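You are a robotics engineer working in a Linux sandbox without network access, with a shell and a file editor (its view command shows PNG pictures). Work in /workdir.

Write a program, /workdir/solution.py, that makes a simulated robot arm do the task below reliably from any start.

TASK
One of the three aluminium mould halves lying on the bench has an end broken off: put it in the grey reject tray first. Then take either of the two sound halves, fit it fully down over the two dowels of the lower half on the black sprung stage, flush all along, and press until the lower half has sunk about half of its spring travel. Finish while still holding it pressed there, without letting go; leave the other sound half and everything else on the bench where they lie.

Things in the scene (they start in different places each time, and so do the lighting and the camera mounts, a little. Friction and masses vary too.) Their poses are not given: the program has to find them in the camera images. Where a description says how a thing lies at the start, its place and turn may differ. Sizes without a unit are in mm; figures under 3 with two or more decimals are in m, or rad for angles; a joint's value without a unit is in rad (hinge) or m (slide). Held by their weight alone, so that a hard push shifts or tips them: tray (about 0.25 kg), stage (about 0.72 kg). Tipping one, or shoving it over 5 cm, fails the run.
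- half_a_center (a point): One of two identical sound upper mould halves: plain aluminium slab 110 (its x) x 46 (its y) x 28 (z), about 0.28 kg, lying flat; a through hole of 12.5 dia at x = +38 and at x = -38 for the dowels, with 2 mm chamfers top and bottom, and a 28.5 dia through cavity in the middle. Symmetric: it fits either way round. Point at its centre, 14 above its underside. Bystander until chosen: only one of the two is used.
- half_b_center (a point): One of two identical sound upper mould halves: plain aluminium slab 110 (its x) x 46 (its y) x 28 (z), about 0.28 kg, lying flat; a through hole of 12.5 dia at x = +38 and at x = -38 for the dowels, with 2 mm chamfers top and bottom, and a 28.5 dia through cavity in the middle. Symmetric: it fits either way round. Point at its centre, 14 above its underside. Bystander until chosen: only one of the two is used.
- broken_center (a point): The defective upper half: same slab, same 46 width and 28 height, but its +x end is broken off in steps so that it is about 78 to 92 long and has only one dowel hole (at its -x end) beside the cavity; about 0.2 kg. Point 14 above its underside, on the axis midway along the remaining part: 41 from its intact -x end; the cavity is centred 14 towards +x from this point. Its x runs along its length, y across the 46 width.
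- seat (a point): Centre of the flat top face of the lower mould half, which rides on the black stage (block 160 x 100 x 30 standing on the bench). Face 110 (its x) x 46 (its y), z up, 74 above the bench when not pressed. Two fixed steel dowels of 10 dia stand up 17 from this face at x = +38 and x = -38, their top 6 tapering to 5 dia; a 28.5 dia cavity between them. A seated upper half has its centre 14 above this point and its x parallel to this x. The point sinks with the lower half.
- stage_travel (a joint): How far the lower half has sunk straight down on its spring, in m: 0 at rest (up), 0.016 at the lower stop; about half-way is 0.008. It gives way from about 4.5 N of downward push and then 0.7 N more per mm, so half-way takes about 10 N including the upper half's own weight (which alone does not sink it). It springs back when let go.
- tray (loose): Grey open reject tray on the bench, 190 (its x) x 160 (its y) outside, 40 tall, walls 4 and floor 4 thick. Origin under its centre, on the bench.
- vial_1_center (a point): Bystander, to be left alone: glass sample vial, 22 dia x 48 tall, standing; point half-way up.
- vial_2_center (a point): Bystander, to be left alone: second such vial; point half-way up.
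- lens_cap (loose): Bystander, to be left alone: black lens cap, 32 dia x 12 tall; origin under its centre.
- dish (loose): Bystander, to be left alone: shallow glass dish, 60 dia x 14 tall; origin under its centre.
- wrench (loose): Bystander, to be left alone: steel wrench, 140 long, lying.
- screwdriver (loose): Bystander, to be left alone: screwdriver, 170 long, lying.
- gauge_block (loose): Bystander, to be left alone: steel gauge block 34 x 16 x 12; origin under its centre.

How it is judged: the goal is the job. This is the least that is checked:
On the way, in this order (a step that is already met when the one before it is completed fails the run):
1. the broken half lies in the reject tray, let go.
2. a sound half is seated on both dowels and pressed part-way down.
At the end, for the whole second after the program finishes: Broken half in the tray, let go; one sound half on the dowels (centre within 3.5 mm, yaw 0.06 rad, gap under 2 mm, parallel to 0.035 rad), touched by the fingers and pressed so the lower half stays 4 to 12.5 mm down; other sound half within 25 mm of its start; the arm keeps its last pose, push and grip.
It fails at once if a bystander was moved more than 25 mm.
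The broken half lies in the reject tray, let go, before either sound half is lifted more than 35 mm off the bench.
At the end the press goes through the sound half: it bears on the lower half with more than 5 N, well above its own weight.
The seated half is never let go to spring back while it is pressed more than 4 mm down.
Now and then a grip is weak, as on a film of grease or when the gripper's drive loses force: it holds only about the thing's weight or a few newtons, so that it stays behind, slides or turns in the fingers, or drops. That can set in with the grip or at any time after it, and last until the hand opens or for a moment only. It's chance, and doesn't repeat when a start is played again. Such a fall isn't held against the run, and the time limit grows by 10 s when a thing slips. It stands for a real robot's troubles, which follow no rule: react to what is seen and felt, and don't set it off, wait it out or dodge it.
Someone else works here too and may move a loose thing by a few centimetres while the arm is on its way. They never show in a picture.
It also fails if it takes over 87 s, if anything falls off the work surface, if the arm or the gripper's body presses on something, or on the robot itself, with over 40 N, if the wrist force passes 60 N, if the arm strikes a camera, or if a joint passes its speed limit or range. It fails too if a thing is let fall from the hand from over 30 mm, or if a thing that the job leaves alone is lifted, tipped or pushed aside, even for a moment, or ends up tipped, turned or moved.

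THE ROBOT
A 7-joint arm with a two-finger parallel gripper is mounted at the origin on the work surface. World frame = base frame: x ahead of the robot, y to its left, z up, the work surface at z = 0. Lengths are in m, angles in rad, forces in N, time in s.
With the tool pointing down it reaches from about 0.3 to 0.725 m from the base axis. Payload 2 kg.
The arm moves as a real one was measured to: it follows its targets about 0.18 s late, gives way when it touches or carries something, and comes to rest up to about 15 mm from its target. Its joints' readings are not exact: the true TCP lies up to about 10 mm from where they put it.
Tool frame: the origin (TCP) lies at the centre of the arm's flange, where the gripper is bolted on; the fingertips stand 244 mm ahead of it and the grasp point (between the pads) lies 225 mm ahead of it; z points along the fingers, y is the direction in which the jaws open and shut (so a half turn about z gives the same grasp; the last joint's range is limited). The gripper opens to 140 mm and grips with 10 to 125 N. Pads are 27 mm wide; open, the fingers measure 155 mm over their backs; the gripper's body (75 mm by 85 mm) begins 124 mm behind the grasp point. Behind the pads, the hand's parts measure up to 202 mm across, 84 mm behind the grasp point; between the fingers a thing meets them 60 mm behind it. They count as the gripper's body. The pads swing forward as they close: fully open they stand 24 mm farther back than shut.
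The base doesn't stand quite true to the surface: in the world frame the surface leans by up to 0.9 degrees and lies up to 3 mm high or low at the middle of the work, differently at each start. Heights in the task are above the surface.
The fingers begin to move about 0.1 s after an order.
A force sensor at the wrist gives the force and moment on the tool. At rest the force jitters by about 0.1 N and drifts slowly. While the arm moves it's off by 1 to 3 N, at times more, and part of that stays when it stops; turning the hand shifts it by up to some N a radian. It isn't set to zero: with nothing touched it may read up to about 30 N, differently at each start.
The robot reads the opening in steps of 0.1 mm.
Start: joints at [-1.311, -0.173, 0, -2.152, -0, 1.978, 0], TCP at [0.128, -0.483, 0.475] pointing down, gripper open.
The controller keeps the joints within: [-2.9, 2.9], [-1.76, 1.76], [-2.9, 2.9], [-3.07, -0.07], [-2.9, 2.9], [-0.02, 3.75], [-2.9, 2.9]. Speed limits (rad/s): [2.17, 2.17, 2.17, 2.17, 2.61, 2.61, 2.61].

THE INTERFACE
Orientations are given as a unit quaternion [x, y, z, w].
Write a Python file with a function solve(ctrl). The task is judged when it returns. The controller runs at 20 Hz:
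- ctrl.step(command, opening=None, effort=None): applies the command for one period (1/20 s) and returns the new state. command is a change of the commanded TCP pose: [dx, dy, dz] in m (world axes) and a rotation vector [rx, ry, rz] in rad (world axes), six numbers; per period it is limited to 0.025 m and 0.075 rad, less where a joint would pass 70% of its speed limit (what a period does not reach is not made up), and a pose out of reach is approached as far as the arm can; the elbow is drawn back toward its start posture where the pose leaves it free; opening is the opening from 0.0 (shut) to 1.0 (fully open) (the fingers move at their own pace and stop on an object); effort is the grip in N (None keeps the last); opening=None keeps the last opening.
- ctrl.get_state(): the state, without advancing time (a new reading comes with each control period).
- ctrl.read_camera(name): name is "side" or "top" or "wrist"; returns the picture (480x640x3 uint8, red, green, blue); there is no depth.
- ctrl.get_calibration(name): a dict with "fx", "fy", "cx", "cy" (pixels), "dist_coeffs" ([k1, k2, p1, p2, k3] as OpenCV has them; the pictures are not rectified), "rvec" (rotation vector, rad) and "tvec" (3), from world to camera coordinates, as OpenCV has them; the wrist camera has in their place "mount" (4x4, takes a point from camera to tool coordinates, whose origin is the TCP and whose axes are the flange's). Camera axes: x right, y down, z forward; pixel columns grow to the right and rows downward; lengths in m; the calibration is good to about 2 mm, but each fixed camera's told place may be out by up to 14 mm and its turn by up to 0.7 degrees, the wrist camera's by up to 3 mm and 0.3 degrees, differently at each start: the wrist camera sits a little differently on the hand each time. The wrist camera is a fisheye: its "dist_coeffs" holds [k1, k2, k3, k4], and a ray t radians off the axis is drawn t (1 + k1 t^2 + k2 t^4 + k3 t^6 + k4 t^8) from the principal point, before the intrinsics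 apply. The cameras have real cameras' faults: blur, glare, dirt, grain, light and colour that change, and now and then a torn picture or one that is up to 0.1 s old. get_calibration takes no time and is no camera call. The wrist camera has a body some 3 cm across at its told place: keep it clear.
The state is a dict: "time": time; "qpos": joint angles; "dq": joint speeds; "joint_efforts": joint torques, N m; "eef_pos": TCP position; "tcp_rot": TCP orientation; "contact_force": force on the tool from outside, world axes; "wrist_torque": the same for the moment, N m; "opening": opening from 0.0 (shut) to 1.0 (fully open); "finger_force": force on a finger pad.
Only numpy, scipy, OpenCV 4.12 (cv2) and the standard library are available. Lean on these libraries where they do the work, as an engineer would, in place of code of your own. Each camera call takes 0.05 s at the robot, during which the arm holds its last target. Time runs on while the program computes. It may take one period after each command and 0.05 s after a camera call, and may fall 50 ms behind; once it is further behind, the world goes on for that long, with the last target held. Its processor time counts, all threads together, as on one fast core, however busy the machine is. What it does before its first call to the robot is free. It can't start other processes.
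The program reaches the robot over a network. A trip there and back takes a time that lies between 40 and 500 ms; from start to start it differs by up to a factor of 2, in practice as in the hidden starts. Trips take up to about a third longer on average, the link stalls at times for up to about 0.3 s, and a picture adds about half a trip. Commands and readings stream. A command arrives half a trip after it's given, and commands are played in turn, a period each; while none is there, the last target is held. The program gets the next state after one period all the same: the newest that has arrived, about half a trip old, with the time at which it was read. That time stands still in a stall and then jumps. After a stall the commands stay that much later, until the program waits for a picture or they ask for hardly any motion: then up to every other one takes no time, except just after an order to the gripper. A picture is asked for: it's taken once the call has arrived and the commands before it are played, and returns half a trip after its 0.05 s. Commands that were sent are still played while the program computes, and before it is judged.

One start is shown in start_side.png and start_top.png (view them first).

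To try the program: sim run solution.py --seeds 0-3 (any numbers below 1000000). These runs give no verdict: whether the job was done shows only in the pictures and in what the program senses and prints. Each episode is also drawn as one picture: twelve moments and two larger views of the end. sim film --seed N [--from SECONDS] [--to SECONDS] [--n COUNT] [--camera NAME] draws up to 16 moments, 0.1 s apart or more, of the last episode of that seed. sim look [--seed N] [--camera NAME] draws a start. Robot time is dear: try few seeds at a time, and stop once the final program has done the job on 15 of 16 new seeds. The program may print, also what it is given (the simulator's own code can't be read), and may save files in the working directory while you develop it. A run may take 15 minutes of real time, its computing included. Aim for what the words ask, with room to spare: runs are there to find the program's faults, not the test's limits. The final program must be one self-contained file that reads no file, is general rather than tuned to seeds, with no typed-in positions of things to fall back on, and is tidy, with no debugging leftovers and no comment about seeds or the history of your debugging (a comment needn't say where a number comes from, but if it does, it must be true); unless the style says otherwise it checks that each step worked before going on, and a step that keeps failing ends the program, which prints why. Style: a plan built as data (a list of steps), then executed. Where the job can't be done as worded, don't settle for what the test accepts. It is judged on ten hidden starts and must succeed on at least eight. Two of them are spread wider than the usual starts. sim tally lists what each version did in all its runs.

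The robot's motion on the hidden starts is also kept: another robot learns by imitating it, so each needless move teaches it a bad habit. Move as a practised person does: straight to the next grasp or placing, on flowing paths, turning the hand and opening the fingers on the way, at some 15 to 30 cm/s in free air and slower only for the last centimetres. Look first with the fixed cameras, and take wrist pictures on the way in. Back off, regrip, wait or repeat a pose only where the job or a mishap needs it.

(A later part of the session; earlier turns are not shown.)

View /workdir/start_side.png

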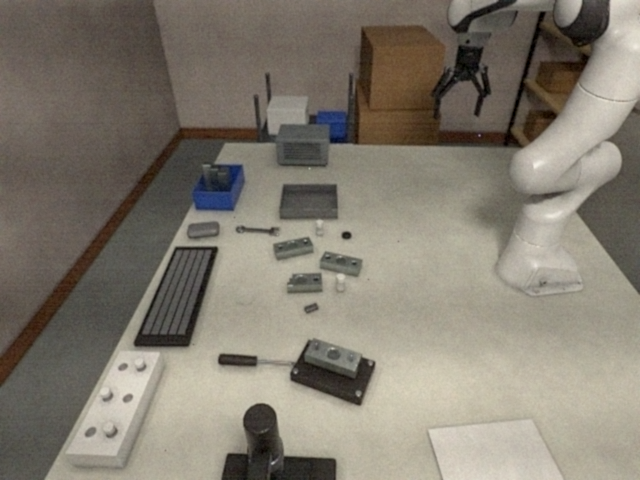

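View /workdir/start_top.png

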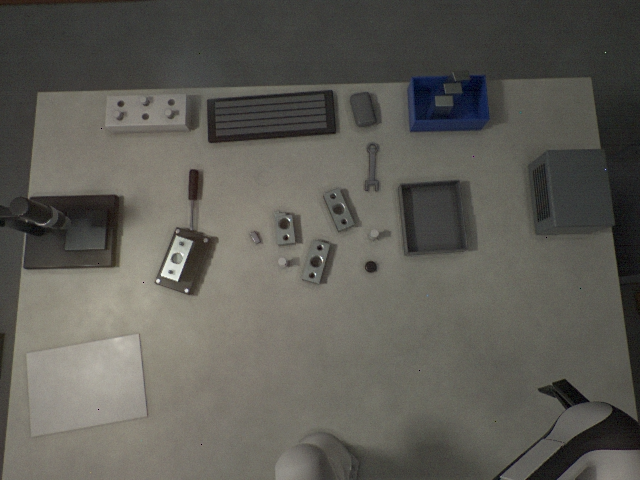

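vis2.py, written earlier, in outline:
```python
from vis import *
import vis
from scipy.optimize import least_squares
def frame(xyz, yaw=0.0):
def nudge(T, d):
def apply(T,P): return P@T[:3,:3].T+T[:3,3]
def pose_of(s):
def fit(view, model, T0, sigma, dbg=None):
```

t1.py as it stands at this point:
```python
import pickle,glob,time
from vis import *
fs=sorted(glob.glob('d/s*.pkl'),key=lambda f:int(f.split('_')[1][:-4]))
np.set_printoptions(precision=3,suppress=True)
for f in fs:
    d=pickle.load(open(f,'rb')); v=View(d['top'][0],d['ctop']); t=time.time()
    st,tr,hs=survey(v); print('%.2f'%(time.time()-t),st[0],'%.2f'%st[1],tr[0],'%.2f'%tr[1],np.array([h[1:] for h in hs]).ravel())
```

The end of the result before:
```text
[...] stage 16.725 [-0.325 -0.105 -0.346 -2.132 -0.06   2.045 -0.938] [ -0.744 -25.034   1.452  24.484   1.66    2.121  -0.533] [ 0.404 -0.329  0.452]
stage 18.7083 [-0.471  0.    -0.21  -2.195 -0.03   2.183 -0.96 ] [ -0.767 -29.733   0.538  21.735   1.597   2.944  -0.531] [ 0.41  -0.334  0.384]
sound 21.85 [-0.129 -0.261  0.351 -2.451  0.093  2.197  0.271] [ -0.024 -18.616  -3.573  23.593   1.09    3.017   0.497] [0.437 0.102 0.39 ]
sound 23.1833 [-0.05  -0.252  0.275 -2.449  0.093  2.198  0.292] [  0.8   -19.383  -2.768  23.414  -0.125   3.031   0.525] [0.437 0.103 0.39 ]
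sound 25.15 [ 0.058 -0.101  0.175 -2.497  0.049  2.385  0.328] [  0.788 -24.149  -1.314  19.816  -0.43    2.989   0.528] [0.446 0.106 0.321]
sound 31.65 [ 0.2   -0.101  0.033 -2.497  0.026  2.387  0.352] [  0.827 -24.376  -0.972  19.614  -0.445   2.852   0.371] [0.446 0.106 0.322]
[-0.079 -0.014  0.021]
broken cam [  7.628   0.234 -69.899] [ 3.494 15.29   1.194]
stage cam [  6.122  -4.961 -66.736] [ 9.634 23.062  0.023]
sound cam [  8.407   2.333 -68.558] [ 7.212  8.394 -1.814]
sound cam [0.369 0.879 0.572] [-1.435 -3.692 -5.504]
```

```bash
cd /workdir; cat > t4.py <<'E'
import pickle,sys,time
from vis2 import *
np.set_printoptions(precision=1,suppress=True,linewidth=200)
ST=np.vstack([box(110,46,73,-1), ring(0,0,30,73,1,.5), box(160,100,29,1)])
out=[]
for k,f in enumerate(['d/p_5498.pkl','d/p_5499.pkl']):
    d=pickle.load(open(f,'rb')); st,tr,hs=d['scene']
    for j,(tag,im,a,b) in enumerate(d['pics']):
        if tag!='stage': continue
        v=View(im,d['cal']['wrist'],pose_of(b)); t=time.time()
        P=st[0]
        p,sc=search(v,STAGE,P[:2],.06,P[3]+np.arange(-.3,.31,.06),.003)[0]
        c=[search(v,STAGE,p[:2],.005,p[3]+np.arange(-.03,.031,.015),.001,dz=dz)[0] for dz in np.arange(-.012,.0121,.004)]
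        print([round(x[1],2) for x in c]); p=max(c,key=lambda x:x[1])[0]
        t1=time.time();dbg={}
        T,q=fit(v,ST,frame(p[:3],p[3]),np.array([.02,.02,.01,.03,.03,.1]),dbg)
        T,q=fit(v,ST,T,np.array([.02,.02,.01,.03,.03,.1]),dbg)
        print(tag,'%.2f %.2f'%(sc,q),apply(T,np.array([0,0,.074]))*1e3,'yaw %.3f'%np.arctan2(T[1,0],T[0,0]),T[:2,2]*1e3,dbg['sd']*1e3,'%.3f %.3f'%(t1-t,time.time()-t1))
        if j>5: out.append(draw(im,dbg,4))
cv2.imwrite('pics/m0.png',np.vstack([np.hstack(out[:2]),np.hstack(out[2:])]))
E
OMP_NUM_THREADS=1 python3 t4.py
```

View /workdir/pics/m0.png

```text
[0.73, 0.84, 0.88, 0.88, 0.82, 0.74, 0.66]
stage 0.92 0.73 [ 410.5 -408.5   71.8] yaw 0.184 [19.1 37. ] [0.3 0.2 0.7 4.6 5.2 2.9] 0.133 0.040
[0.76, 0.85, 0.95, 0.94, 0.88, 0.8, 0.7]
stage 0.95 0.77 [ 410.5 -399.8   72.8] yaw 0.202 [19.4 -1.2] [0.3 0.2 0.7 4.8 5.1 2.4] 0.121 0.040
[0.57, 0.76, 0.88, 0.87, 0.78, 0.64, 0.59]
stage 0.92 0.74 [ 411.4 -398.6   70. ] yaw 0.207 [  1.4 -15.4] [0.2 0.2 0.5 4.  4.5 2.1] 0.125 0.038
[0.73, 0.8, 0.88, 0.91, 0.9, 0.86, 0.82]
stage 0.91 0.88 [ 419.3 -374.4   77.2] yaw 0.315 [44.8 19.5] [0.3 0.2 0.6 4.5 4.7 2.7] 0.127 0.040
[0.78, 0.85, 0.93, 0.95, 0.95, 0.89, 0.8]
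stage 0.94 0.93 [ 418.7 -367.6   76.3] yaw 0.309 [37.1 20.2] [0.3 0.2 0.6 4.3 4.6 2.5] 0.126 0.037
[0.55, 0.74, 0.84, 0.89, 0.85, 0.75, 0.65]
stage 0.86 0.81 [ 419.9 -364.8   76.6] yaw 0.311 [31.7 28.4] [0.2 0.2 0.5 3.8 3.9 2.3] 0.126 0.038
```

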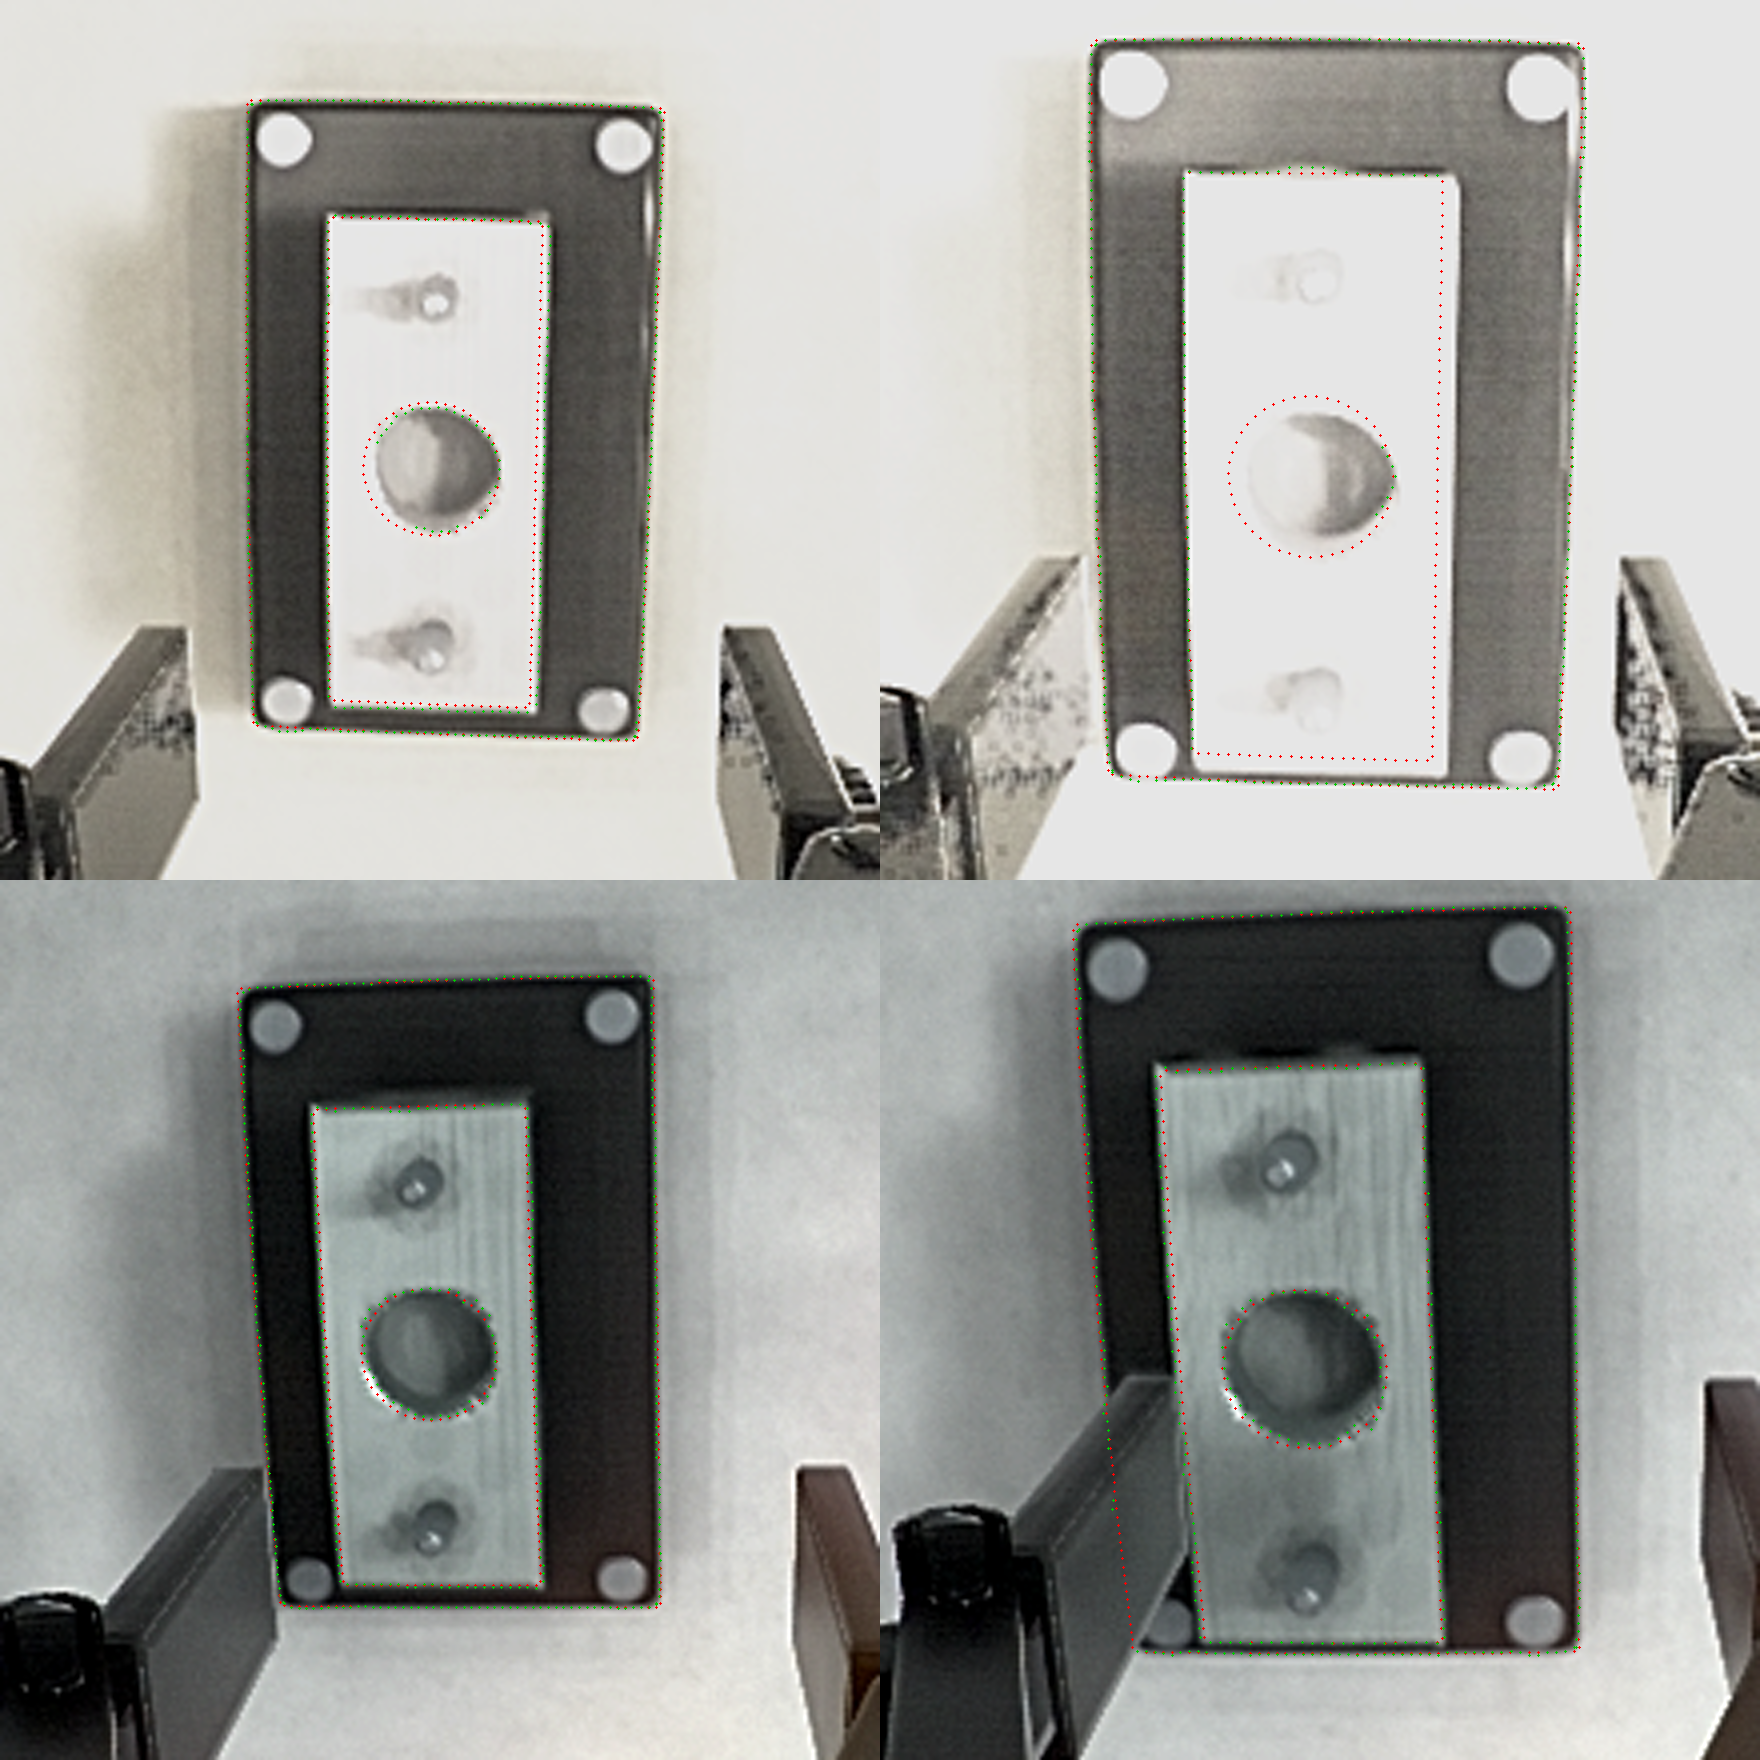

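```bash
cd /workdir; cat > solution.py <<'E'
"""Reject the broken mould half, then seat a sound one on the sprung lower half and press it.

The top camera gives rough places; a wrist picture on the way in gives exact ones.
Poses are 4x4 frames with z up. The hand's frame lies between the fingertips, a half's
under its cavity, the tray's and the stage's on the bench under their centres.
"""
from collections import namedtuple

import cv2
import numpy as np
from scipy.ndimage import uniform_filter1d
from scipy.spatial.transform import Rotation

cv2.setNumThreads(1)

PERIOD = 0.05
DEG = np.pi / 180

# Hand
TIP_REACH = 0.2425          # flange to fingertips when they hold a half
STROKE = 0.140
OPEN_WIDTH = 0.072
GRIP_FORCE = 50.0
GRIP_HEIGHT = 0.009         # fingertips above the underside of a half
WRIST_RANGE = 2.55          # the part of the last joint's range that is used

# Things
HALF_WIDTH = 0.046
BROKEN_BALANCE = -0.014     # the broken half's middle, from its cavity
TRAY_FLOOR = 0.004
SEAT_HEIGHT = 0.074
DOWEL_HEIGHT = 0.017
SPRING_PRELOAD, SPRING_RATE = 4.5, 700.0
HALF_TRAVEL = 0.008
PRESS_FORCE = SPRING_PRELOAD + SPRING_RATE * HALF_TRAVEL

# Motion
CRUISE_HEIGHT = 0.125       # of the fingertips; a held half then clears the dowels
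CRUISE_SPEED = 0.27
ACCELERATION = 0.6
ARM_STIFFNESS = 1000.0      # upwards, N/m
PATH_METRIC = np.array([1, 1, 1, 0.4, 0.4, 0.22])   # metres of path per unit of each coordinate


class Setback(Exception):
    """A step did not work. `resume` names the step to go on from, if not the same one."""

    def __init__(self, why, resume=None):
        super().__init__(why)
        self.resume = resume


# ---------------------------------------------------------------- geometry

def turn2(angle):
    return np.array([[np.cos(angle), -np.sin(angle)], [np.sin(angle), np.cos(angle)]])


def frame(x=0.0, y=0.0, z=0.0, rx=0.0, ry=0.0, yaw=0.0):
    """The frame of six coordinates: place, tilt about the world's x and y, and heading."""
    pose = np.eye(4)
    pose[:2, :2] = turn2(yaw)
    pose[:3, :3] = cv2.Rodrigues(np.array([rx, ry, 0.0]))[0] @ pose[:3, :3]
    pose[:3, 3] = x, y, z
    return pose


def coords(pose, near_yaw=0.0):
    """The inverse of frame(), with the heading taken within half a turn of near_yaw."""
    up = pose[:3, 2]
    tilt = np.array([-up[1], up[0]]) / np.sinc(np.arccos(min(up[2], 1.0)) / np.pi)
    level = frame(rx=tilt[0], ry=tilt[1])[:3, :3].T @ pose[:3, :3]
    yaw = np.arctan2(level[1, 0], level[0, 0])
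    return np.r_[pose[:3, 3], tilt, near_yaw + (yaw - near_yaw + np.pi) % (2 * np.pi) - np.pi]


def carry(pose, points):
    return points @ pose[:3, :3].T + pose[:3, 3]


def at_height(place, z):
    return np.r_[place[:2], z, place[3:]]


def heading_at(place, yaw, current):
    """Of the headings half a turn apart, the one nearest `current` that the wrist reaches."""
    options = yaw + np.pi * np.arange(-3, 4)
    options = options[abs(options - np.arctan2(place[1], place[0])) < WRIST_RANGE]
    return options[np.argmin(abs(options - current))]


HAND_IN_TOOL = frame(z=TIP_REACH) @ np.diag([1.0, -1.0, -1.0, 1.0])


# ---------------------------------------------------------------- vision
# An outline is a table of edge points: x, y, z, outward normal (x, y), polarity, weight.
# Polarity is +1 where the outside is brighter, -1 where it is darker, 0 where either may be.
# The builders take millimetres.

def line(a, b, z, polarity=0, weight=1.0):
    a, b = np.array(a, float), np.array(b, float)
    length = np.linalg.norm(b - a)
    n = int(length / 2)
    along = (b - a) / length
    points = a + np.outer((np.arange(n) + 0.5) / n, b - a)
    return np.c_[points / 1e3, np.tile([z / 1e3, along[1], -along[0], polarity, weight], (n, 1))]


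def chain(corners, z, polarity=0, weight=1.0):
    return np.vstack([line(a, b, z, polarity, weight) for a, b in zip(corners, corners[1:])])


def box(length, width, z, polarity=0, weight=1.0):
    x, y = length / 2, width / 2
    return chain([(-x, -y), (x, -y), (x, y), (-x, y), (-x, -y)], z, polarity, weight)


def ring(x, y, diameter, z, polarity=0, weight=1.0):
    n = int(np.pi * diameter / 2)
    angles = np.arange(n) * 2 * np.pi / n
    normals = np.c_[np.cos(angles), np.sin(angles)]
    return np.c_[([x, y] + normals * diameter / 2) / 1e3, np.full(n, z / 1e3), normals,
                 np.tile([polarity, weight], (n, 1))]


CAVITY = ring(0, 0, 29.5, 27, 1, 1.5)
BROKEN = np.vstack([chain([(18, 23), (-55, 23), (-55, -23), (18, -23)], 27), CAVITY,
                    ring(-38, 0, 14, 27, 1, 2)])
FAR_END = np.vstack([chain([(38, -23), (55, -23), (55, 23), (38, 23)], 27), ring(38, 0, 14, 27, 1, 2)])
SOUND = np.vstack([BROKEN, FAR_END, line((18, -23), (38, -23), 27), line((38, 23), (18, 23), 27)])
LOWER_HALF = np.vstack([box(110, 46, 73, -1), ring(0, 0, 29.5, 73, 1, 0.5)])
STAGE_BLOCK = np.vstack([box(160, 100, 30, 1, 0.7)]
                        + [ring(x, y, 12.5, 30, -1) for x in (-71, 71) for y in (-41, 41)])
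STAGE = np.vstack([LOWER_HALF, STAGE_BLOCK])
TRAY = box(190, 160, 40, 1)
VIAL = ring(0, 0, 22, 48, -1)
LENS_CAP = ring(0, 0, 32, 12, 1)
HALVES = {"broken": BROKEN, "sound": SOUND}

Match = namedtuple("Match", "place score")


class View:
    """A picture and the camera that took it. `hand` is the hand's frame, for the wrist camera."""

    def __init__(self, picture, calibration, hand=None):
        self.grey = cv2.cvtColor(picture, cv2.COLOR_RGB2GRAY).astype(np.float32) + 12
        self.log_grey = np.log(self.grey)
        self.picture, self.calibration, self.hand = picture, calibration, hand
        if hand is None:
            self.to_camera = frame(*calibration["tvec"])
            self.to_camera[:3, :3] = cv2.Rodrigues(np.array(calibration["rvec"], float))[0]
        else:
            self.to_camera = np.linalg.inv(hand @ np.linalg.inv(HAND_IN_TOOL) @ calibration["mount"])

    def seen_from(self, hand):
        return View(self.picture, self.calibration, hand)

    def project(self, points):
        cal, k = self.calibration, self.calibration["dist_coeffs"]
        x, y, z = np.moveaxis(carry(self.to_camera, points), -1, 0)
        radius = np.hypot(x, y) + 1e-9
        if self.hand is None:
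            scale = np.polyval([k[4], k[1], k[0], 1], (radius / z) ** 2) / z
        else:
            angle = np.arctan2(radius, z)
            scale = angle * np.polyval([k[3], k[2], k[1], k[0], 1], angle ** 2) / radius
        return np.stack([cal["fx"] * x * scale + cal["cx"], cal["fy"] * y * scale + cal["cy"]], -1)

    def edge_field(self, corner, size, z, cell):
        """Edge directions on a grid in the plane at height z: signed, then unsigned."""
        x, y = np.meshgrid(corner[0] + cell * np.arange(size[0]), corner[1] + cell * np.arange(size[1]))
        pixels = self.project(np.dstack([x, y, np.full_like(x, z)])).astype(np.float32)
        row, col = size[1] // 2, size[0] // 2
        blur = np.clip(0.6 * np.linalg.norm(pixels[row, col] - pixels[row, col + 1]), 0.6, 5)
        flat = cv2.remap(cv2.GaussianBlur(self.log_grey, (0, 0), blur), pixels, None,
                         cv2.INTER_LINEAR, borderMode=cv2.BORDER_REPLICATE)
        gx, gy = cv2.Sobel(flat, -1, 1, 0), cv2.Sobel(flat, -1, 0, 1)
        strength = np.hypot(gx, gy)
        strength = np.hypot(strength, 0.1 + 2 * np.median(strength))
        gx, gy = gx / strength, gy / strength
        return np.array([gx, gy, gx * gx - gy * gy, 2 * gx * gy], np.float32)

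    def search(self, outline, centre, reach, yaws, cell, z=0.0, count=1, apart=0.02):
        """The best level placings of an outline within `reach` of `centre`, best first."""
        centre = np.asarray(centre[:2])
        margin = int(np.hypot(outline[:, 0], outline[:, 1]).max() / cell) + 2
        span = np.ceil(np.broadcast_to(reach, 2) / cell).astype(int)
        outline = outline[::max(1, int(cell / 0.002))]
        scores = np.zeros((len(yaws), 2 * span[1] + 1, 2 * span[0] + 1), np.float32)
        for level in np.unique(outline[:, 2]):
            edges = outline[outline[:, 2] == level]
            field = self.edge_field(centre - (span + margin) * cell, 2 * (span + margin) + 1, z + level, cell)
            windows = np.lib.stride_tricks.sliding_window_view(field, scores.shape[1:], (1, 2))
            windows = windows.transpose(1, 2, 0, 3, 4)
            signed = edges[:, 5] * edges[:, 6] / 2
            unsigned = edges[:, 6] - abs(signed)
            for score, yaw in zip(scores, yaws):
                col, row = np.round(turn2(yaw) @ edges[:, :2].T / cell + margin).astype(int)
                nx, ny = turn2(yaw) @ edges[:, 3:5].T
                wanted = np.c_[signed * nx, signed * ny, unsigned * (nx * nx - ny * ny), unsigned * 2 * nx * ny]
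                score += np.tensordot(wanted.astype(np.float32), windows[row, col], 2)
        best, best_yaw = scores.max(0) / float(outline[:, 6].sum()), scores.argmax(0)
        matches = []
        for _ in range(count):
            row, col = np.unravel_index(best.argmax(), best.shape)
            place = np.r_[centre + ([col, row] - span) * cell, z, 0, 0, yaws[best_yaw[row, col]]]
            matches.append(Match(place, float(best[row, col])))
            cv2.circle(best, (int(col), int(row)), int(apart / cell), -1, -1)
        return matches

    def refine(self, outline, place, spread, reaches=(5, 4, 3, 2, 2)):
        """Fit an outline to the picture's edges. `spread` is how far each coordinate may stray.

        A seventh unknown is the distance, in pixels, by which bright areas bleed into dark ones.
        The score is the share of the outline that found its edge.
        """
        smooth = cv2.GaussianBlur(self.grey, (0, 0), 0.7)
        points, normals = outline[:, :3], np.c_[outline[:, 3:5], np.zeros(len(outline))]
        prior = np.diag(1 / np.square(np.r_[spread, 0.7]))
        change = np.zeros(7)

        def drawn(change, shift=0.0):
            return self.project(carry(frame(*(place + change[:6])), points + shift))

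        for reach in reaches:
            pixels = drawn(change)
            along = drawn(change, 1e-3 * np.cross([0, 0, 1], normals)) - pixels
            along /= np.linalg.norm(along, axis=1, keepdims=True)
            across = np.c_[-along[:, 1], along[:, 0]]
            across *= np.sign(((drawn(change, 1e-3 * normals) - pixels) * across).sum(1))[:, None]
            offsets = np.arange(-reach - 1, reach + 1.01, 0.25)
            rays = pixels[:, None] + offsets[:, None] * across[:, None]
            profile = sum(cv2.remap(smooth, (rays + k * along[:, None]).astype(np.float32), None,
                                    cv2.INTER_CUBIC, borderMode=cv2.BORDER_REPLICATE) for k in (-1, 0, 1))
            slope = (profile[:, 6:] - profile[:, :-6]) / profile.mean(1, keepdims=True)
            rise = np.where(outline[:, 5:6] == 0, abs(slope), slope * outline[:, 5:6])
            peaks = np.where((rise[:, 1:-1] >= rise[:, 2:]) & (rise[:, 1:-1] >= rise[:, :-2]),
                             rise[:, 1:-1], 0).clip(0)
            offsets = offsets[4:-4]
            pick = (peaks * np.exp(-0.5 * (offsets / reach) ** 2)).argmax(1)
            rows = np.arange(len(pick))
            weight = outline[:, 6] * peaks[rows, pick] ** 2 / (peaks[rows, pick] ** 2 + 0.05 ** 2)
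            bleed = -np.tanh(slope[rows, pick + 1] / 0.15)
            jacobian = np.column_stack([((drawn(change + e) - pixels) * across).sum(1) / 1e-5
                                        for e in 1e-5 * np.eye(7)[:6]] + [bleed])
            error = bleed * change[6] - offsets[pick]
            step = np.zeros(7)
            for _ in range(4):
                robust = weight / (1 + ((error + jacobian @ step) / (0.3 * reach)) ** 2) / 1.5 ** 2
                step = -np.linalg.solve(jacobian.T @ (robust[:, None] * jacobian) + prior,
                                        jacobian.T @ (robust * error) + prior @ change)
            change += step
        found = weight[abs(error + jacobian @ step) < 1.2].sum() / outline[:, 6].sum()
        return Match(place + change[:6], float(found))


def best_of(matches):
    return max(matches, key=lambda match: match.score)


def distance(a, b):
    return np.linalg.norm(a[:2] - b[:2])


def find_halves(view, centre, reach, stage, z=0.0, tries=8):
    """All halves around `centre`, as (match, wholeness of the end that may be broken off)."""
    halves = []
    for cavity in view.search(CAVITY, centre, reach, [0], 0.002, z, count=tries):
        if z < 0.02 and distance(cavity.place, stage) < 0.06:
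            continue
        half = view.search(BROKEN, cavity.place, 0.002, np.arange(0, 360, 4) * DEG, 0.002, z)[0]
        if half.score > 0.48:
            far_end = view.search(FAR_END, half.place, 0.002, half.place[5] + np.array([-2, 0, 2]) * DEG, 0.002, z)
            halves.append((half, far_end[0].score / half.score))
    return sorted(halves, key=lambda half: -half[0].score)


def find_on_bench(view):
    """Rough places of everything that matters, from the top camera, searching all of the arm's reach."""
    centre, reach = np.array([0.52, 0.0]), (0.27, 0.52)
    stage = view.search(LOWER_HALF, centre, reach, np.arange(-90, 90, 10) * DEG, 0.006, count=3, apart=0.05)
    stage = best_of(view.search(STAGE, m.place, 0.01, m.place[5] + np.arange(-10, 11, 2) * DEG, 0.002)[0]
                    for m in stage)
    trays = view.search(TRAY, centre, reach, np.arange(-90, 90, 6) * DEG, 0.008, count=5, apart=0.1)
    tray = next(m for m in trays if distance(m.place, stage.place) > 0.12)
    tray = view.search(TRAY, tray.place, 0.018, tray.place[5] + np.r_[-6:7:2, 84:97:2] * DEG, 0.003)[0]
    if stage.score < 0.5 or tray.score < 0.4:
        raise Setback("cannot see the stage and the tray")
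    return stage.place, tray.place, find_halves(view, centre, (0.28, 0.45), stage.place, tries=10)[:3]


def find_clutter(view, halves):
    """The vials and the lens cap near the halves, as (place, radius)."""
    centre = np.mean([half[:2] for half in halves], 0)
    clutter = []
    for outline, radius, count in ((VIAL, 0.011, 2), (LENS_CAP, 0.016, 4)):
        matches = view.search(outline, centre, (0.2, 0.25), [0], 0.002, count=count)
        clutter += [(m.place, radius) for m in matches
                    if m.score > 0.4 and min(distance(m.place, half) for half in halves) > 0.03]
    return clutter


def find_near(view, outline, rough, reach, yaws, spread):
    """The exact place of a thing whose rough place is known."""
    match = view.search(outline, rough, reach, rough[5] + yaws, 0.003, rough[2])[0]
    fine = best_of(view.search(outline, match.place, 0.006, match.place[5] + np.arange(-2, 3) * DEG, 0.0015,
                               rough[2] + dz)[0] for dz in (-0.009, -0.003, 0.003, 0.009))
    return Match(view.refine(outline, fine.place, spread).place, fine.score)


def find_in_hand(view, outline, expected):
    """The held half's frame in the hand's. It can only slide between the pads and turn about their axis."""
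    def placed(pitch):
        pivot = frame(ry=pitch)
        tilted = view.seen_from(np.linalg.inv(pivot))
        match = best_of(tilted.search(outline, expected, (0.03, 0.004), expected[5] + np.array([-1, 0, 1]) * DEG,
                                      0.0015, expected[2] + dz)[0] for dz in (-0.012, -0.006, 0.0, 0.006))
        return Match(coords(pivot @ frame(*match.place), expected[5]), match.score)

    match = placed(0.0)
    if match.score < 0.55:
        match = best_of([match] + [placed(pitch) for pitch in (-0.9, -0.6, -0.4, -0.2, 0.2, 0.4, 0.6, 0.9)])
    spread = [0.01, 0.004, 0.006, 0.004, 0.1, 0.01]
    return Match(view.seen_from(np.eye(4)).refine(outline, match.place, spread).place, match.score)


# ---------------------------------------------------------------- the arm

def rounded(waypoints, radius):
    """Points along a polyline whose corners are blended over at most `radius`."""
    points = [waypoints[0]]
    u = np.linspace(0, 1, 12)[:, None]
    for before, corner, after in zip(waypoints, waypoints[1:], waypoints[2:]):
        ends = [corner + (p - corner) * min(0.5, radius / (np.linalg.norm((p - corner) * PATH_METRIC) + 1e-9))
                for p in (before, after)]
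        points.extend((1 - u) ** 2 * ends[0] + 2 * u * (1 - u) * corner + u ** 2 * ends[1])
    return np.array(points + [waypoints[-1]])


def trajectory(waypoints, speed, last_stretch, last_speed):
    """One set of coordinates per period along the waypoints, from rest to rest."""
    points = rounded(waypoints, 0.06)
    arc = np.r_[0, np.cumsum(np.linalg.norm(np.diff(points, axis=0) * PATH_METRIC, axis=1) + 1e-9)]
    s = np.linspace(0, arc[-1], 400)
    middle = (s[1:] + s[:-1]) / 2
    left = arc[-1] - middle
    pace = np.minimum.reduce([np.full_like(middle, speed), np.sqrt(2 * ACCELERATION * np.minimum(middle, left)),
                              np.sqrt(last_speed ** 2 + 2 * ACCELERATION * (left - last_stretch).clip(0))])
    times = np.r_[0, np.cumsum(np.diff(s) / pace)]
    ticks = np.interp(np.arange(0, times[-1] + 2 * PERIOD, PERIOD), times, s)
    ticks = uniform_filter1d(ticks, 3, mode="nearest")
    return np.column_stack([np.interp(ticks, arc, column) for column in points.T])


class Arm:
    """Moves the hand's frame, and trims out what joint friction leaves of the error."""

    SIDEWAYS = np.array([1, 1, 0, 1, 1, 1])
    TRIM_LIMIT = np.array([0.02, 0.02, 0.0, 0.04, 0.04, 0.04])

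    def __init__(self, ctrl):
        self.ctrl = ctrl
        self.calibration = {name: ctrl.get_calibration(name) for name in ("top", "wrist")}
        self.goal = np.zeros(6)
        self.forces = []
        self.read(ctrl.get_state())
        self.goal = self.place.copy()
        self.trim = np.zeros(6)
        self.sent = frame(*self.goal) @ np.linalg.inv(HAND_IN_TOOL)
        self.picture_times = []
        self.lag = 10               # periods from a command to the reading that shows it
        self.history = [(self.goal, self.trim)] * 40

    def read(self, state):
        tool = frame(*state["eef_pos"])
        tool[:3, :3] = Rotation.from_quat(state["tcp_rot"]).as_matrix()
        self.place = coords(tool @ HAND_IN_TOOL, self.goal[5])
        self.width = state["opening"] * STROKE
        self.squeeze = state["finger_force"]
        self.time = state["time"]
        self.forces.append(np.r_[state["contact_force"], state["wrist_torque"]])

    def lift_force(self, periods=3):
        """The upward force on the hand, with the sensor's unknown zero in it."""
        return np.mean(self.forces[-periods:], 0)[2]

    def update_trim(self):
        """Judge the reading against the command it answers, so that the delay causes no overshoot."""
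        window = np.array([goal for goal, _ in self.history[-self.lag - 2:-self.lag + 3]])
        drift = np.linalg.norm(np.ptp(window, axis=0) * PATH_METRIC * self.SIDEWAYS)
        goal, trim = self.history[-self.lag]
        if drift < 0.003:
            wanted = trim + goal - self.place
            self.trim = np.clip(self.trim + 0.3 * (wanted - self.trim), -self.TRIM_LIMIT, self.TRIM_LIMIT)
        elif drift > 0.03:
            self.trim = 0.85 * self.trim

    def step(self, goal, trimming=True, width=None, effort=None):
        if trimming:
            self.update_trim()
        self.goal = goal
        self.history.append((goal, self.trim))
        tool = frame(*(goal + self.trim)) @ np.linalg.inv(HAND_IN_TOOL)
        turn = Rotation.from_matrix(tool[:3, :3] @ self.sent[:3, :3].T).as_rotvec()
        command = np.r_[tool[:3, 3] - self.sent[:3, 3], turn]
        self.sent = tool
        self.read(self.ctrl.step(command, opening=None if width is None else width / STROKE, effort=effort))

    def move(self, *waypoints, speed=CRUISE_SPEED, last_stretch=0.0, last_speed=CRUISE_SPEED, stop=None, **options):
        """Flow through the waypoints. Returns whether `stop` cut the move short."""
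        for goal in trajectory([self.goal, *waypoints], speed, last_stretch, last_speed):
            self.step(goal, **options)
            if stop and stop():
                return True
        return False

    def hold(self, periods, stop=None, **options):
        """Keep the goal. Returns whether `stop` cut the wait short."""
        for _ in range(periods):
            self.step(self.goal, **options)
            if stop and stop():
                return True
        return False

    def travel(self, target, **options):
        """Go to a place at cruising height or above, rising straight up first if the hand is low."""
        via = [at_height(self.goal, CRUISE_HEIGHT)] if self.goal[2] < CRUISE_HEIGHT - 0.01 else []
        return self.move(*via, target, **options)

    def on_goal(self, within, tilt=0.05):
        error = self.goal - self.place
        return np.hypot(*error[:2]) < within and np.hypot(*error[3:5]) < tilt

    def look(self, camera):
        asked = self.time
        picture = self.ctrl.read_camera(camera)
        self.read(self.ctrl.get_state())
        self.picture_times.append(self.time - asked)
        trip = max(np.median(self.picture_times) - PERIOD, 0) / 1.5
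        self.lag = int(np.clip(round((trip + 0.2) / PERIOD), 5, 16))
        self.history += [self.history[-1]] * (self.lag - 3)
        return View(picture, self.calibration[camera], frame(*self.place) if camera == "wrist" else None)


# ---------------------------------------------------------------- the job

class Job:
    """What is known about the bench, and the steps that change it."""

    def __init__(self, ctrl):
        self.arm = Arm(ctrl)
        self.home = self.arm.goal
        self.places = {}
        self.held = None            # the held half's coordinates in the hand's frame
        self.unloaded = None        # the force reading while the half hangs in the hand

    def survey(self):
        view = self.arm.look("top")
        stage, tray, halves = find_on_bench(view)
        halves.sort(key=lambda half: half[1])
        if len(halves) < 3 or halves[1][1] - halves[0][1] < 0.15:
            raise Setback("cannot tell the broken half from the sound ones")
        broken, *sound = [match.place for match, _ in halves]
        self.places = {"stage": stage, "tray": tray, "broken": broken}
        clutter = find_clutter(view, [broken, *sound])
        sound.sort(key=lambda half: self.awkwardness(half, sound, clutter))
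        self.places["sound"], self.places["spare"] = sound

    def awkwardness(self, half, sound, clutter):
        """The cost of choosing a half: little room for the fingers, a close neighbour, a long way."""
        other = next(place for place in sound if place is not half)
        neighbour = carry(frame(*other), SOUND[:, :3])
        solid = np.vstack([neighbour, carry(frame(*self.places["stage"]), STAGE_BLOCK[:, :3]),
                           carry(frame(*self.places["tray"]), TRAY[:, :3])])
        obstacles = np.vstack([np.c_[solid[:, :2], np.zeros(len(solid))]]
                              + [np.r_[place[:2], radius] for place, radius in clutter])
        local = abs((obstacles[:, :2] - half[:2]) @ turn2(half[5]))
        room = (np.linalg.norm((local - [0.014, OPEN_WIDTH / 2 + 0.008]).clip(0), axis=1) - obstacles[:, 2]).min()
        way = distance(half, self.places["tray"]) + distance(half, self.places["stage"])
        turn = abs((half[5] - self.places["stage"][5] + np.pi / 2) % np.pi - np.pi / 2)
        return 30 * max(0.025 - room, 0) + way + 0.05 * turn + 5 * max(np.hypot(*half[:2]) - 0.68, 0)

    def grasp_place(self, kind):
        half = self.places[kind]
        offset = BROKEN_BALANCE if kind == "broken" else 0.0
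        place = np.r_[half[:2] + turn2(half[5])[:, 0] * offset, half[2] + GRIP_HEIGHT, 0, 0, 0]
        place[5] = heading_at(place, half[5], self.arm.goal[5])
        return place

    def lost_grip(self):
        return self.arm.width < HALF_WIDTH - 0.008

    def locate_half(self, kind):
        """Go above where the half should be and find it in a wrist picture."""
        arm, rough = self.arm, self.places[kind]
        arm.travel(at_height(self.grasp_place(kind), CRUISE_HEIGHT), width=OPEN_WIDTH)
        arm.hold(4)
        view = arm.look("wrist")
        halves = [match for match, wholeness in find_halves(view, rough, 0.085, self.places["stage"], tries=4)
                  if (wholeness < 0.58) == (kind == "broken")]
        if not halves:
            raise Setback(f"the {kind} half is not where it was")
        match = min(halves, key=lambda match: distance(match.place, rough))
        match = find_near(view, HALVES[kind], match.place, 0.003, np.array([-3, 0, 3]) * DEG,
                          [0.01, 0.01, 0.003, 0.01, 0.01, 0.1])
        print(f"{arm.time:5.1f} {kind} seen", match.place.round(4), round(match.score, 2), (match.place - rough).round(3))
        self.places[kind] = match.place

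    def pick(self, kind):
        arm = self.arm
        self.locate_half(kind)
        grasp = self.grasp_place(kind)
        free = arm.lift_force(6)

        def bumped():
            return arm.lift_force(2) - free > 6

        if (arm.move(at_height(grasp, grasp[2] + 0.07), grasp, speed=0.2, last_stretch=0.03, last_speed=0.06, stop=bumped)
                or arm.hold(arm.lag, stop=lambda: bumped() or arm.place[2] < grasp[2] + 0.004) and bumped()):
            raise Setback("the fingers met something on the way down")
        self.close()
        self.held = coords(np.linalg.inv(frame(*arm.place)) @ frame(*self.places[kind]))
        print(f"{arm.time:5.1f} gripped", arm.width, arm.squeeze, self.held.round(4), (arm.place - grasp).round(4))

    def close(self):
        arm = self.arm
        arm.hold(3, trimming=False, width=0.0, effort=GRIP_FORCE)
        arm.hold(30, trimming=False, stop=lambda: self.lost_grip() or arm.squeeze > GRIP_FORCE / 2 and arm.width < HALF_WIDTH + 0.004)
        if abs(arm.width - HALF_WIDTH) > 0.004:
            self.release()
            raise Setback("the fingers did not close on the half's sides")

    def release(self):
        arm = self.arm
        arm.hold(30, trimming=False, width=OPEN_WIDTH, stop=lambda: arm.width > HALF_WIDTH + 0.006)

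    def bring(self, kind, target, settle):
        """Carry the held half to a place and take a wrist picture there."""
        arm = self.arm
        if arm.travel(target, stop=self.lost_grip) or arm.hold(settle, stop=self.lost_grip):
            raise Setback(f"the {kind} half slipped out of the hand", resume=f"pick up the {kind} half")
        view = arm.look("wrist")
        expected = np.r_[self.held[0], 0, -GRIP_HEIGHT, 0, 0, np.pi * round(self.held[5] / np.pi)]
        match = find_in_hand(view, HALVES[kind], expected)
        print(f"{arm.time:5.1f} in hand", match.place.round(4), round(match.score, 2))
        self.held = match.place
        return view

    def reject(self):
        arm, tray = self.arm, self.places["tray"]
        next_yaw = heading_at(self.places["sound"], self.places["sound"][5], arm.goal[5])
        bearing = np.arctan2(tray[1], tray[0])
        yaw = np.clip((arm.goal[5] + next_yaw) / 2, bearing - WRIST_RANGE, bearing + WRIST_RANGE)
        view = self.bring("broken", np.r_[tray[:2], CRUISE_HEIGHT, 0, 0, yaw], settle=2)
        match = find_near(view, TRAY, tray, 0.075, np.r_[-15:16:3, 75:106:3] * DEG, [0.01, 0.01, 0.003, 0.01, 0.01, 0.1])
        print(f"{arm.time:5.1f} tray seen", match.place.round(4), round(match.score, 2), (match.place - tray).round(3))
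        self.places["tray"] = tray = match.place
        floor = (tray[2] + self.places["broken"][2]) / 2 + TRAY_FLOOR - self.held[2]
        down = np.r_[tray[:2], floor, 0, 0, yaw]
        hanging = arm.lift_force(4)

        def touched():
            return arm.lift_force(2) - hanging > 3.5

        landed = (arm.move(at_height(down, floor + 0.07), down, speed=0.2, last_stretch=0.02, last_speed=0.05, stop=touched)
                  or arm.move(at_height(down, floor - 0.015), speed=0.015, trimming=False, stop=touched)
                  or arm.hold(arm.lag, trimming=False, stop=touched))
        print(f"{arm.time:5.1f} landed", landed, arm.place[2] - floor, arm.lift_force(1) - hanging)
        self.release()

    def fit(self):
        arm, stage = self.arm, self.places["stage"]
        yaw = heading_at(stage, stage[5], arm.goal[5])
        side = turn2(yaw)[:, 1]
        side = side * np.sign(side @ (arm.goal[:2] - stage[:2]))
        view = self.bring("sound", np.r_[stage[:2] + 0.11 * side, CRUISE_HEIGHT + 0.01, 0, 0, yaw], settle=5)
        match = find_near(view, STAGE, stage, 0.075, np.arange(-15, 16, 3) * DEG, [0.01, 0.01, 0.01, 0.03, 0.03, 0.1])
        print(f"{arm.time:5.1f} stage seen", match.place.round(4), round(match.score, 2), (match.place - stage).round(3))
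        self.places["stage"] = stage = match.place
        flip = np.pi * round((yaw + self.held[5] - stage[5]) / np.pi)
        self.seated = coords(frame(*stage) @ frame(z=SEAT_HEIGHT, yaw=flip) @ np.linalg.inv(frame(*self.held)), yaw)
        seated = self.seated
        arm.move(at_height(seated, arm.goal[2]), at_height(seated, seated[2] + DOWEL_HEIGHT + 0.010), speed=0.2,
                 last_stretch=0.015, last_speed=0.04)
        arm.hold(40, stop=lambda: arm.on_goal(0.0015, 0.012))
        print(f"{arm.time:5.1f} above", (arm.place - seated).round(4))
        self.unloaded = arm.lift_force(6)
        arm.move(seated, speed=0.025, trimming=False)

    def press(self):
        arm = self.arm
        arm.move(at_height(self.seated, self.seated[2] - 0.012), speed=0.015, trimming=False)
        for _ in range(3):
            arm.hold(arm.lag + 4, trimming=False)
            force = arm.lift_force(4) - self.unloaded
            print(f"{arm.time:5.1f} press", force, (arm.place - self.seated).round(4))
            if abs(force - PRESS_FORCE) < 0.7:
                break
            deeper = np.clip((PRESS_FORCE - force) * (1 / ARM_STIFFNESS + 1 / SPRING_RATE), -0.008, 0.008)
            arm.move(at_height(arm.goal, arm.goal[2] - deeper), speed=0.015, trimming=False)
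        view = arm.look("wrist")
        print("in hand", view.seen_from(np.eye(4)).refine(SOUND, self.held, [0.01, 0.004, 0.006, 0.004, 0.1, 0.01]).place.round(4))


Step = namedtuple("Step", "name action arguments")

PLAN = [
    Step("survey the bench", Job.survey, ()),
    Step("pick up the broken half", Job.pick, ("broken",)),
    Step("lay it in the tray", Job.reject, ()),
    Step("pick up the sound half", Job.pick, ("sound",)),
    Step("fit it over the dowels", Job.fit, ()),
    Step("press it half-way down", Job.press, ()),
]
MAX_FAILURES = 4


def solve(ctrl):
    job = Job(ctrl)
    names = [step.name for step in PLAN]
    failures = dict.fromkeys(names, 0)
    index = 0
    while index < len(PLAN):
        step = PLAN[index]
        try:
            step.action(job, *step.arguments)
            index += 1
        except Setback as setback:
            print(f"{job.arm.time:5.1f} s  {step.name}: {setback}")
            failures[step.name] += 1
            if failures[step.name] >= MAX_FAILURES:
                print(f"Giving up: could not {step.name}.")
                return
            index = names.index(setback.resume or step.name)
E
cat > wrap.txt <<'E'

import pickle, os
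np.set_printoptions(suppress=True, linewidth=160)
_solve = solve
class Rec:
    def __init__(s, c): s.c=c; s.log=[]; s.pics=[]; s.job=None
    def get_state(s): return s.c.get_state()
    def get_calibration(s,n): return s.c.get_calibration(n)
    def step(s,cmd,opening=None,effort=None):
        st=s.c.step(cmd,opening=opening,effort=effort); a=s.job.arm
        s.log.append((a.goal.copy(),a.trim.copy(),st)); return st
    def read_camera(s,n):
        im=s.c.read_camera(n); s.pics.append((n,im,s.c.get_state(),len(s.log),dict(s.job.places),s.job.held)); return im
_init=Job.__init__
def _i(self,ctrl): ctrl.job=self; _init(self,ctrl)
Job.__init__=_i
def solve(ctrl):
    r=Rec(ctrl)
    try: _solve(r)
    finally:
        cal={n:ctrl.get_calibration(n) for n in('top','wrist','side')}
        tag='%d'%(abs(cal['top']['tvec'][0])*1e6)
        pickle.dump(dict(log=r.log,pics=r.pics,cal=cal,lag=r.job.arm.lag,places=r.job.places,held=r.job.held),open('d/r_%s.pkl'%tag,'wb')); print('log',tag,'lag',r.job.arm.lag)
E
cat > go.sh <<'E'
cat solution.py wrap.txt $2 > dev.py; sim run dev.py --seeds $1
E
cat > t1.py <<'E'
import pickle,glob,time
from solution import *
fs=sorted(glob.glob('d/s*.pkl'),key=lambda f:int(f.split('_')[1][:-4]))
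np.set_printoptions(precision=3,suppress=True,linewidth=200)
for f in fs:
    d=pickle.load(open(f,'rb')); v=View(d['top'][0],d['ctop']); t=time.time()
    st,tr,hs=find_on_bench(v); cl=find_clutter(v,[h[0].place for h in hs]); print('%.2f'%(time.time()-t),st[[0,1,5]],tr[[0,1,5]],np.array([(h[0].score,h[1]) for h in hs]).ravel(),[(c[0][:2],c[1]) for c in cl])
for k,f in enumerate(['d/p_5498.pkl','d/p_5499.pkl']):
    d=pickle.load(open(f,'rb')); st,tr,hs=d['scene']
    for j,(tag,im,a,b) in enumerate(d['pics']):
        T=frame(*b['eef_pos']); T[:3,:3]=Rotation.from_quat(b['tcp_rot']).as_matrix()
        v=View(im,d['cal']['wrist'],T@HAND_IN_TOOL); t=time.time()
        P,M={'broken':(hs[0][0],BROKEN),'sound':(hs[1][0],SOUND),'stage':(st[0],STAGE),'tray':(tr[0],TRAY)}[tag]
        P=np.r_[P[:3],0,0,P[3]]
        m=find_near(v,M,P,.075,np.r_[-15:16:3,75:106:3]*DEG,[.01,.01,.01,.03,.03,.1] if tag=='stage' else [.01,.01,.003,.01,.01,.1])
        print(tag,(m.place*1e3).round(1),'%.2f %.2f'%(m.score,time.time()-t),[(round(h[0].score,2),round(h[1],2)) for h in find_halves(v,P,.085,np.zeros(2),tries=4)])
E
OMP_NUM_THREADS=1 python3 t1.py
```

```text
0.88 [ 0.414 -0.386  0.209] [0.423 0.18  2.967] [0.807 0.985 0.745 0.767 0.612 0.038] [(array([0.565, 0.159]), 0.011), (array([ 0.659, -0.139]), 0.011), (array([ 0.453, -0.131]), 0.016)]
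0.56 [ 0.406 -0.334  0.314] [0.408 0.304 0.   ] [0.74  0.849 0.713 0.298 0.676 1.035] [(array([ 0.586, -0.147]), 0.011), (array([ 0.492, -0.131]), 0.016)]
0.50 [ 0.496 -0.336  0.07 ] [ 0.472  0.275 -0.175] [0.857 0.218 0.84  0.778 0.717 0.813] [(array([0.455, 0.111]), 0.011), (array([0.641, 0.003]), 0.011), (array([ 0.533, -0.161]), 0.016)]
0.38 [ 0.436  0.382 -0.279] [ 0.565 -0.259 -0.209] [0.744 0.805 0.652 0.346 0.623 1.071] [(array([ 0.678, -0.153]), 0.011), (array([0.538, 0.151]), 0.011), (array([ 0.458, -0.125]), 0.016)]
0.54 [ 0.474 -0.326 -0.175] [ 0.467  0.275 -0.244] [0.742 1.    0.733 0.892 0.732 0.001] [(array([ 0.6  , -0.158]), 0.011), (array([0.542, 0.09 ]), 0.011), (array([ 0.536, -0.142]), 0.016)]
0.69 [ 0.574  0.228 -0.314] [ 0.394 -0.24  -0.175] [0.805 0.822 0.661 0.832 0.609 0.427] [(array([0.444, 0.153]), 0.011), (array([0.622, 0.203]), 0.011), (array([ 0.58 , -0.181]), 0.016), (array([0.588, 0.239]), 0.016)]
0.60 [ 0.536  0.296 -0.07 ] [ 0.589 -0.309 -0.07 ] [0.723 0.784 0.682 0.345 0.679 0.883] [(array([0.498, 0.082]), 0.011), (array([ 0.626, -0.096]), 0.011), (array([ 0.466, -0.15 ]), 0.016)]
0.62 [ 0.414 -0.286 -0.175] [0.616 0.248 0.14 ] [0.901 0.938 0.834 0.878 0.717 0.351] [(array([ 0.665, -0.163]), 0.011), (array([ 0.645, -0.023]), 0.011), (array([ 0.495, -0.121]), 0.016)]
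0.75 [0.48  0.218 0.209] [ 0.498 -0.364 -0.07 ] [0.878 0.332 0.791 0.918 0.723 1.012] [(array([0.526, 0.131]), 0.011), (array([ 0.624, -0.029]), 0.011), (array([ 0.494, -0.157]), 0.016)]
0.57 [ 0.592 -0.368  0.209] [0.56  0.28  0.209] [0.748 0.864 0.708 0.008 0.698 0.97 ] [(array([ 0.654, -0.117]), 0.011), (array([0.55 , 0.131]), 0.011), (array([ 0.564, -0.085]), 0.016)]
0.55 [ 0.482  0.228 -0.244] [ 0.583 -0.327  0.175] [0.769 1.016 0.754 0.007 0.718 1.026] [(array([0.454, 0.119]), 0.011), (array([ 0.596, -0.123]), 0.011), (array([ 0.48 , -0.159]), 0.016)]
0.61 [ 0.432  0.198 -0.314] [ 0.373 -0.364 -0.175] [0.735 0.962 0.732 0.985 0.685 0.102] [(array([0.469, 0.089]), 0.011), (array([ 0.597, -0.153]), 0.011), (array([ 0.503, -0.159]), 0.016)]
broken [728.3 100.5   4.2  -1.8   0.  574.3] 0.75 0.10 [(0.73, 0.01)]
broken [718.4  96.1   4.8  -0.9  -0.5 547.6] 0.81 0.09 [(0.77, 0.08)]
broken [717.1  98.4   6.5  -1.9  -0.7 555.6] 0.71 0.09 [(0.7, -0.01)]
tray [ 410.   163.4    5.4   -8.4   -3.8 3051.6] 0.67 0.31 []
tray [ 422.8  163.    -7.9   -6.8   -4.8 2995.3] 0.71 0.25 []
stage [ 408.2 -410.5    0.4  -19.    30.6  179.9] 0.90 0.42 []
stage [ 408.4 -400.     1.4  -14.7   25.2  202.1] 0.94 0.38 []
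stage [ 409.9 -397.9    1.7  -19.6   21.6  205.5] 0.90 0.41 []
sound [ 595.7    1.5    6.6   -1.    -0.9 1763.2] 0.80 0.20 [(0.83, 0.88)]
sound [ 591.7   -6.1    7.1   -0.8   -0.7 1795.1] 0.78 0.15 [(0.8, 0.94)]
sound [ 591.5   -2.8    7.8    3.7    0.7 1795.7] 0.80 0.10 [(0.77, 1.06)]
sound [ 591.6   -2.4    7.6    1.5    0.1 1798.1] 0.79 0.12 [(0.78, 0.98)]
broken [ 580.1    5.    11.6   -1.1    0.1 4712.6] 0.74 0.12 [(0.67, 0.28)]
broken [ 575.6    0.5   13.5   -1.     0.2 4722.5] 0.73 0.10 [(0.7, 0.17)]
broken [ 576.    -0.5    4.5    0.5    0.7 4730.5] 0.70 0.11 [(0.6, 0.09)]
tray [420.6 297.9  -2.9  -6.   -9.1 -13.7] 0.78 0.19 []
tray [423.7 291.   -2.5  -3.3  25.9 -42. ] 0.79 0.23 []
stage [ 415.8 -375.6    3.5  -17.4   43.   315.8] 0.87 0.45 []
stage [ 415.8 -369.     2.5  -18.6   35.   309.4] 0.94 0.28 []
stage [ 417.3 -366.6    2.9  -19.4   30.5  313.2] 0.85 0.37 []
sound [ 460.9   89.     2.9    0.7    5.8 2954.5] 0.77 0.16 [(0.76, 0.99)]
sound [ 462.    80.4    4.5   -0.7    6.3 2970.6] 0.75 0.16 [(0.71, 1.0)]
sound [ 461.8   82.2    4.5   -0.7    7.6 2969.6] 0.69 0.13 [(0.63, 1.04)]
sound [ 462.    82.4    4.2   -1.7    7.5 2972.1] 0.67 0.15 [(0.65, 0.97)]
```

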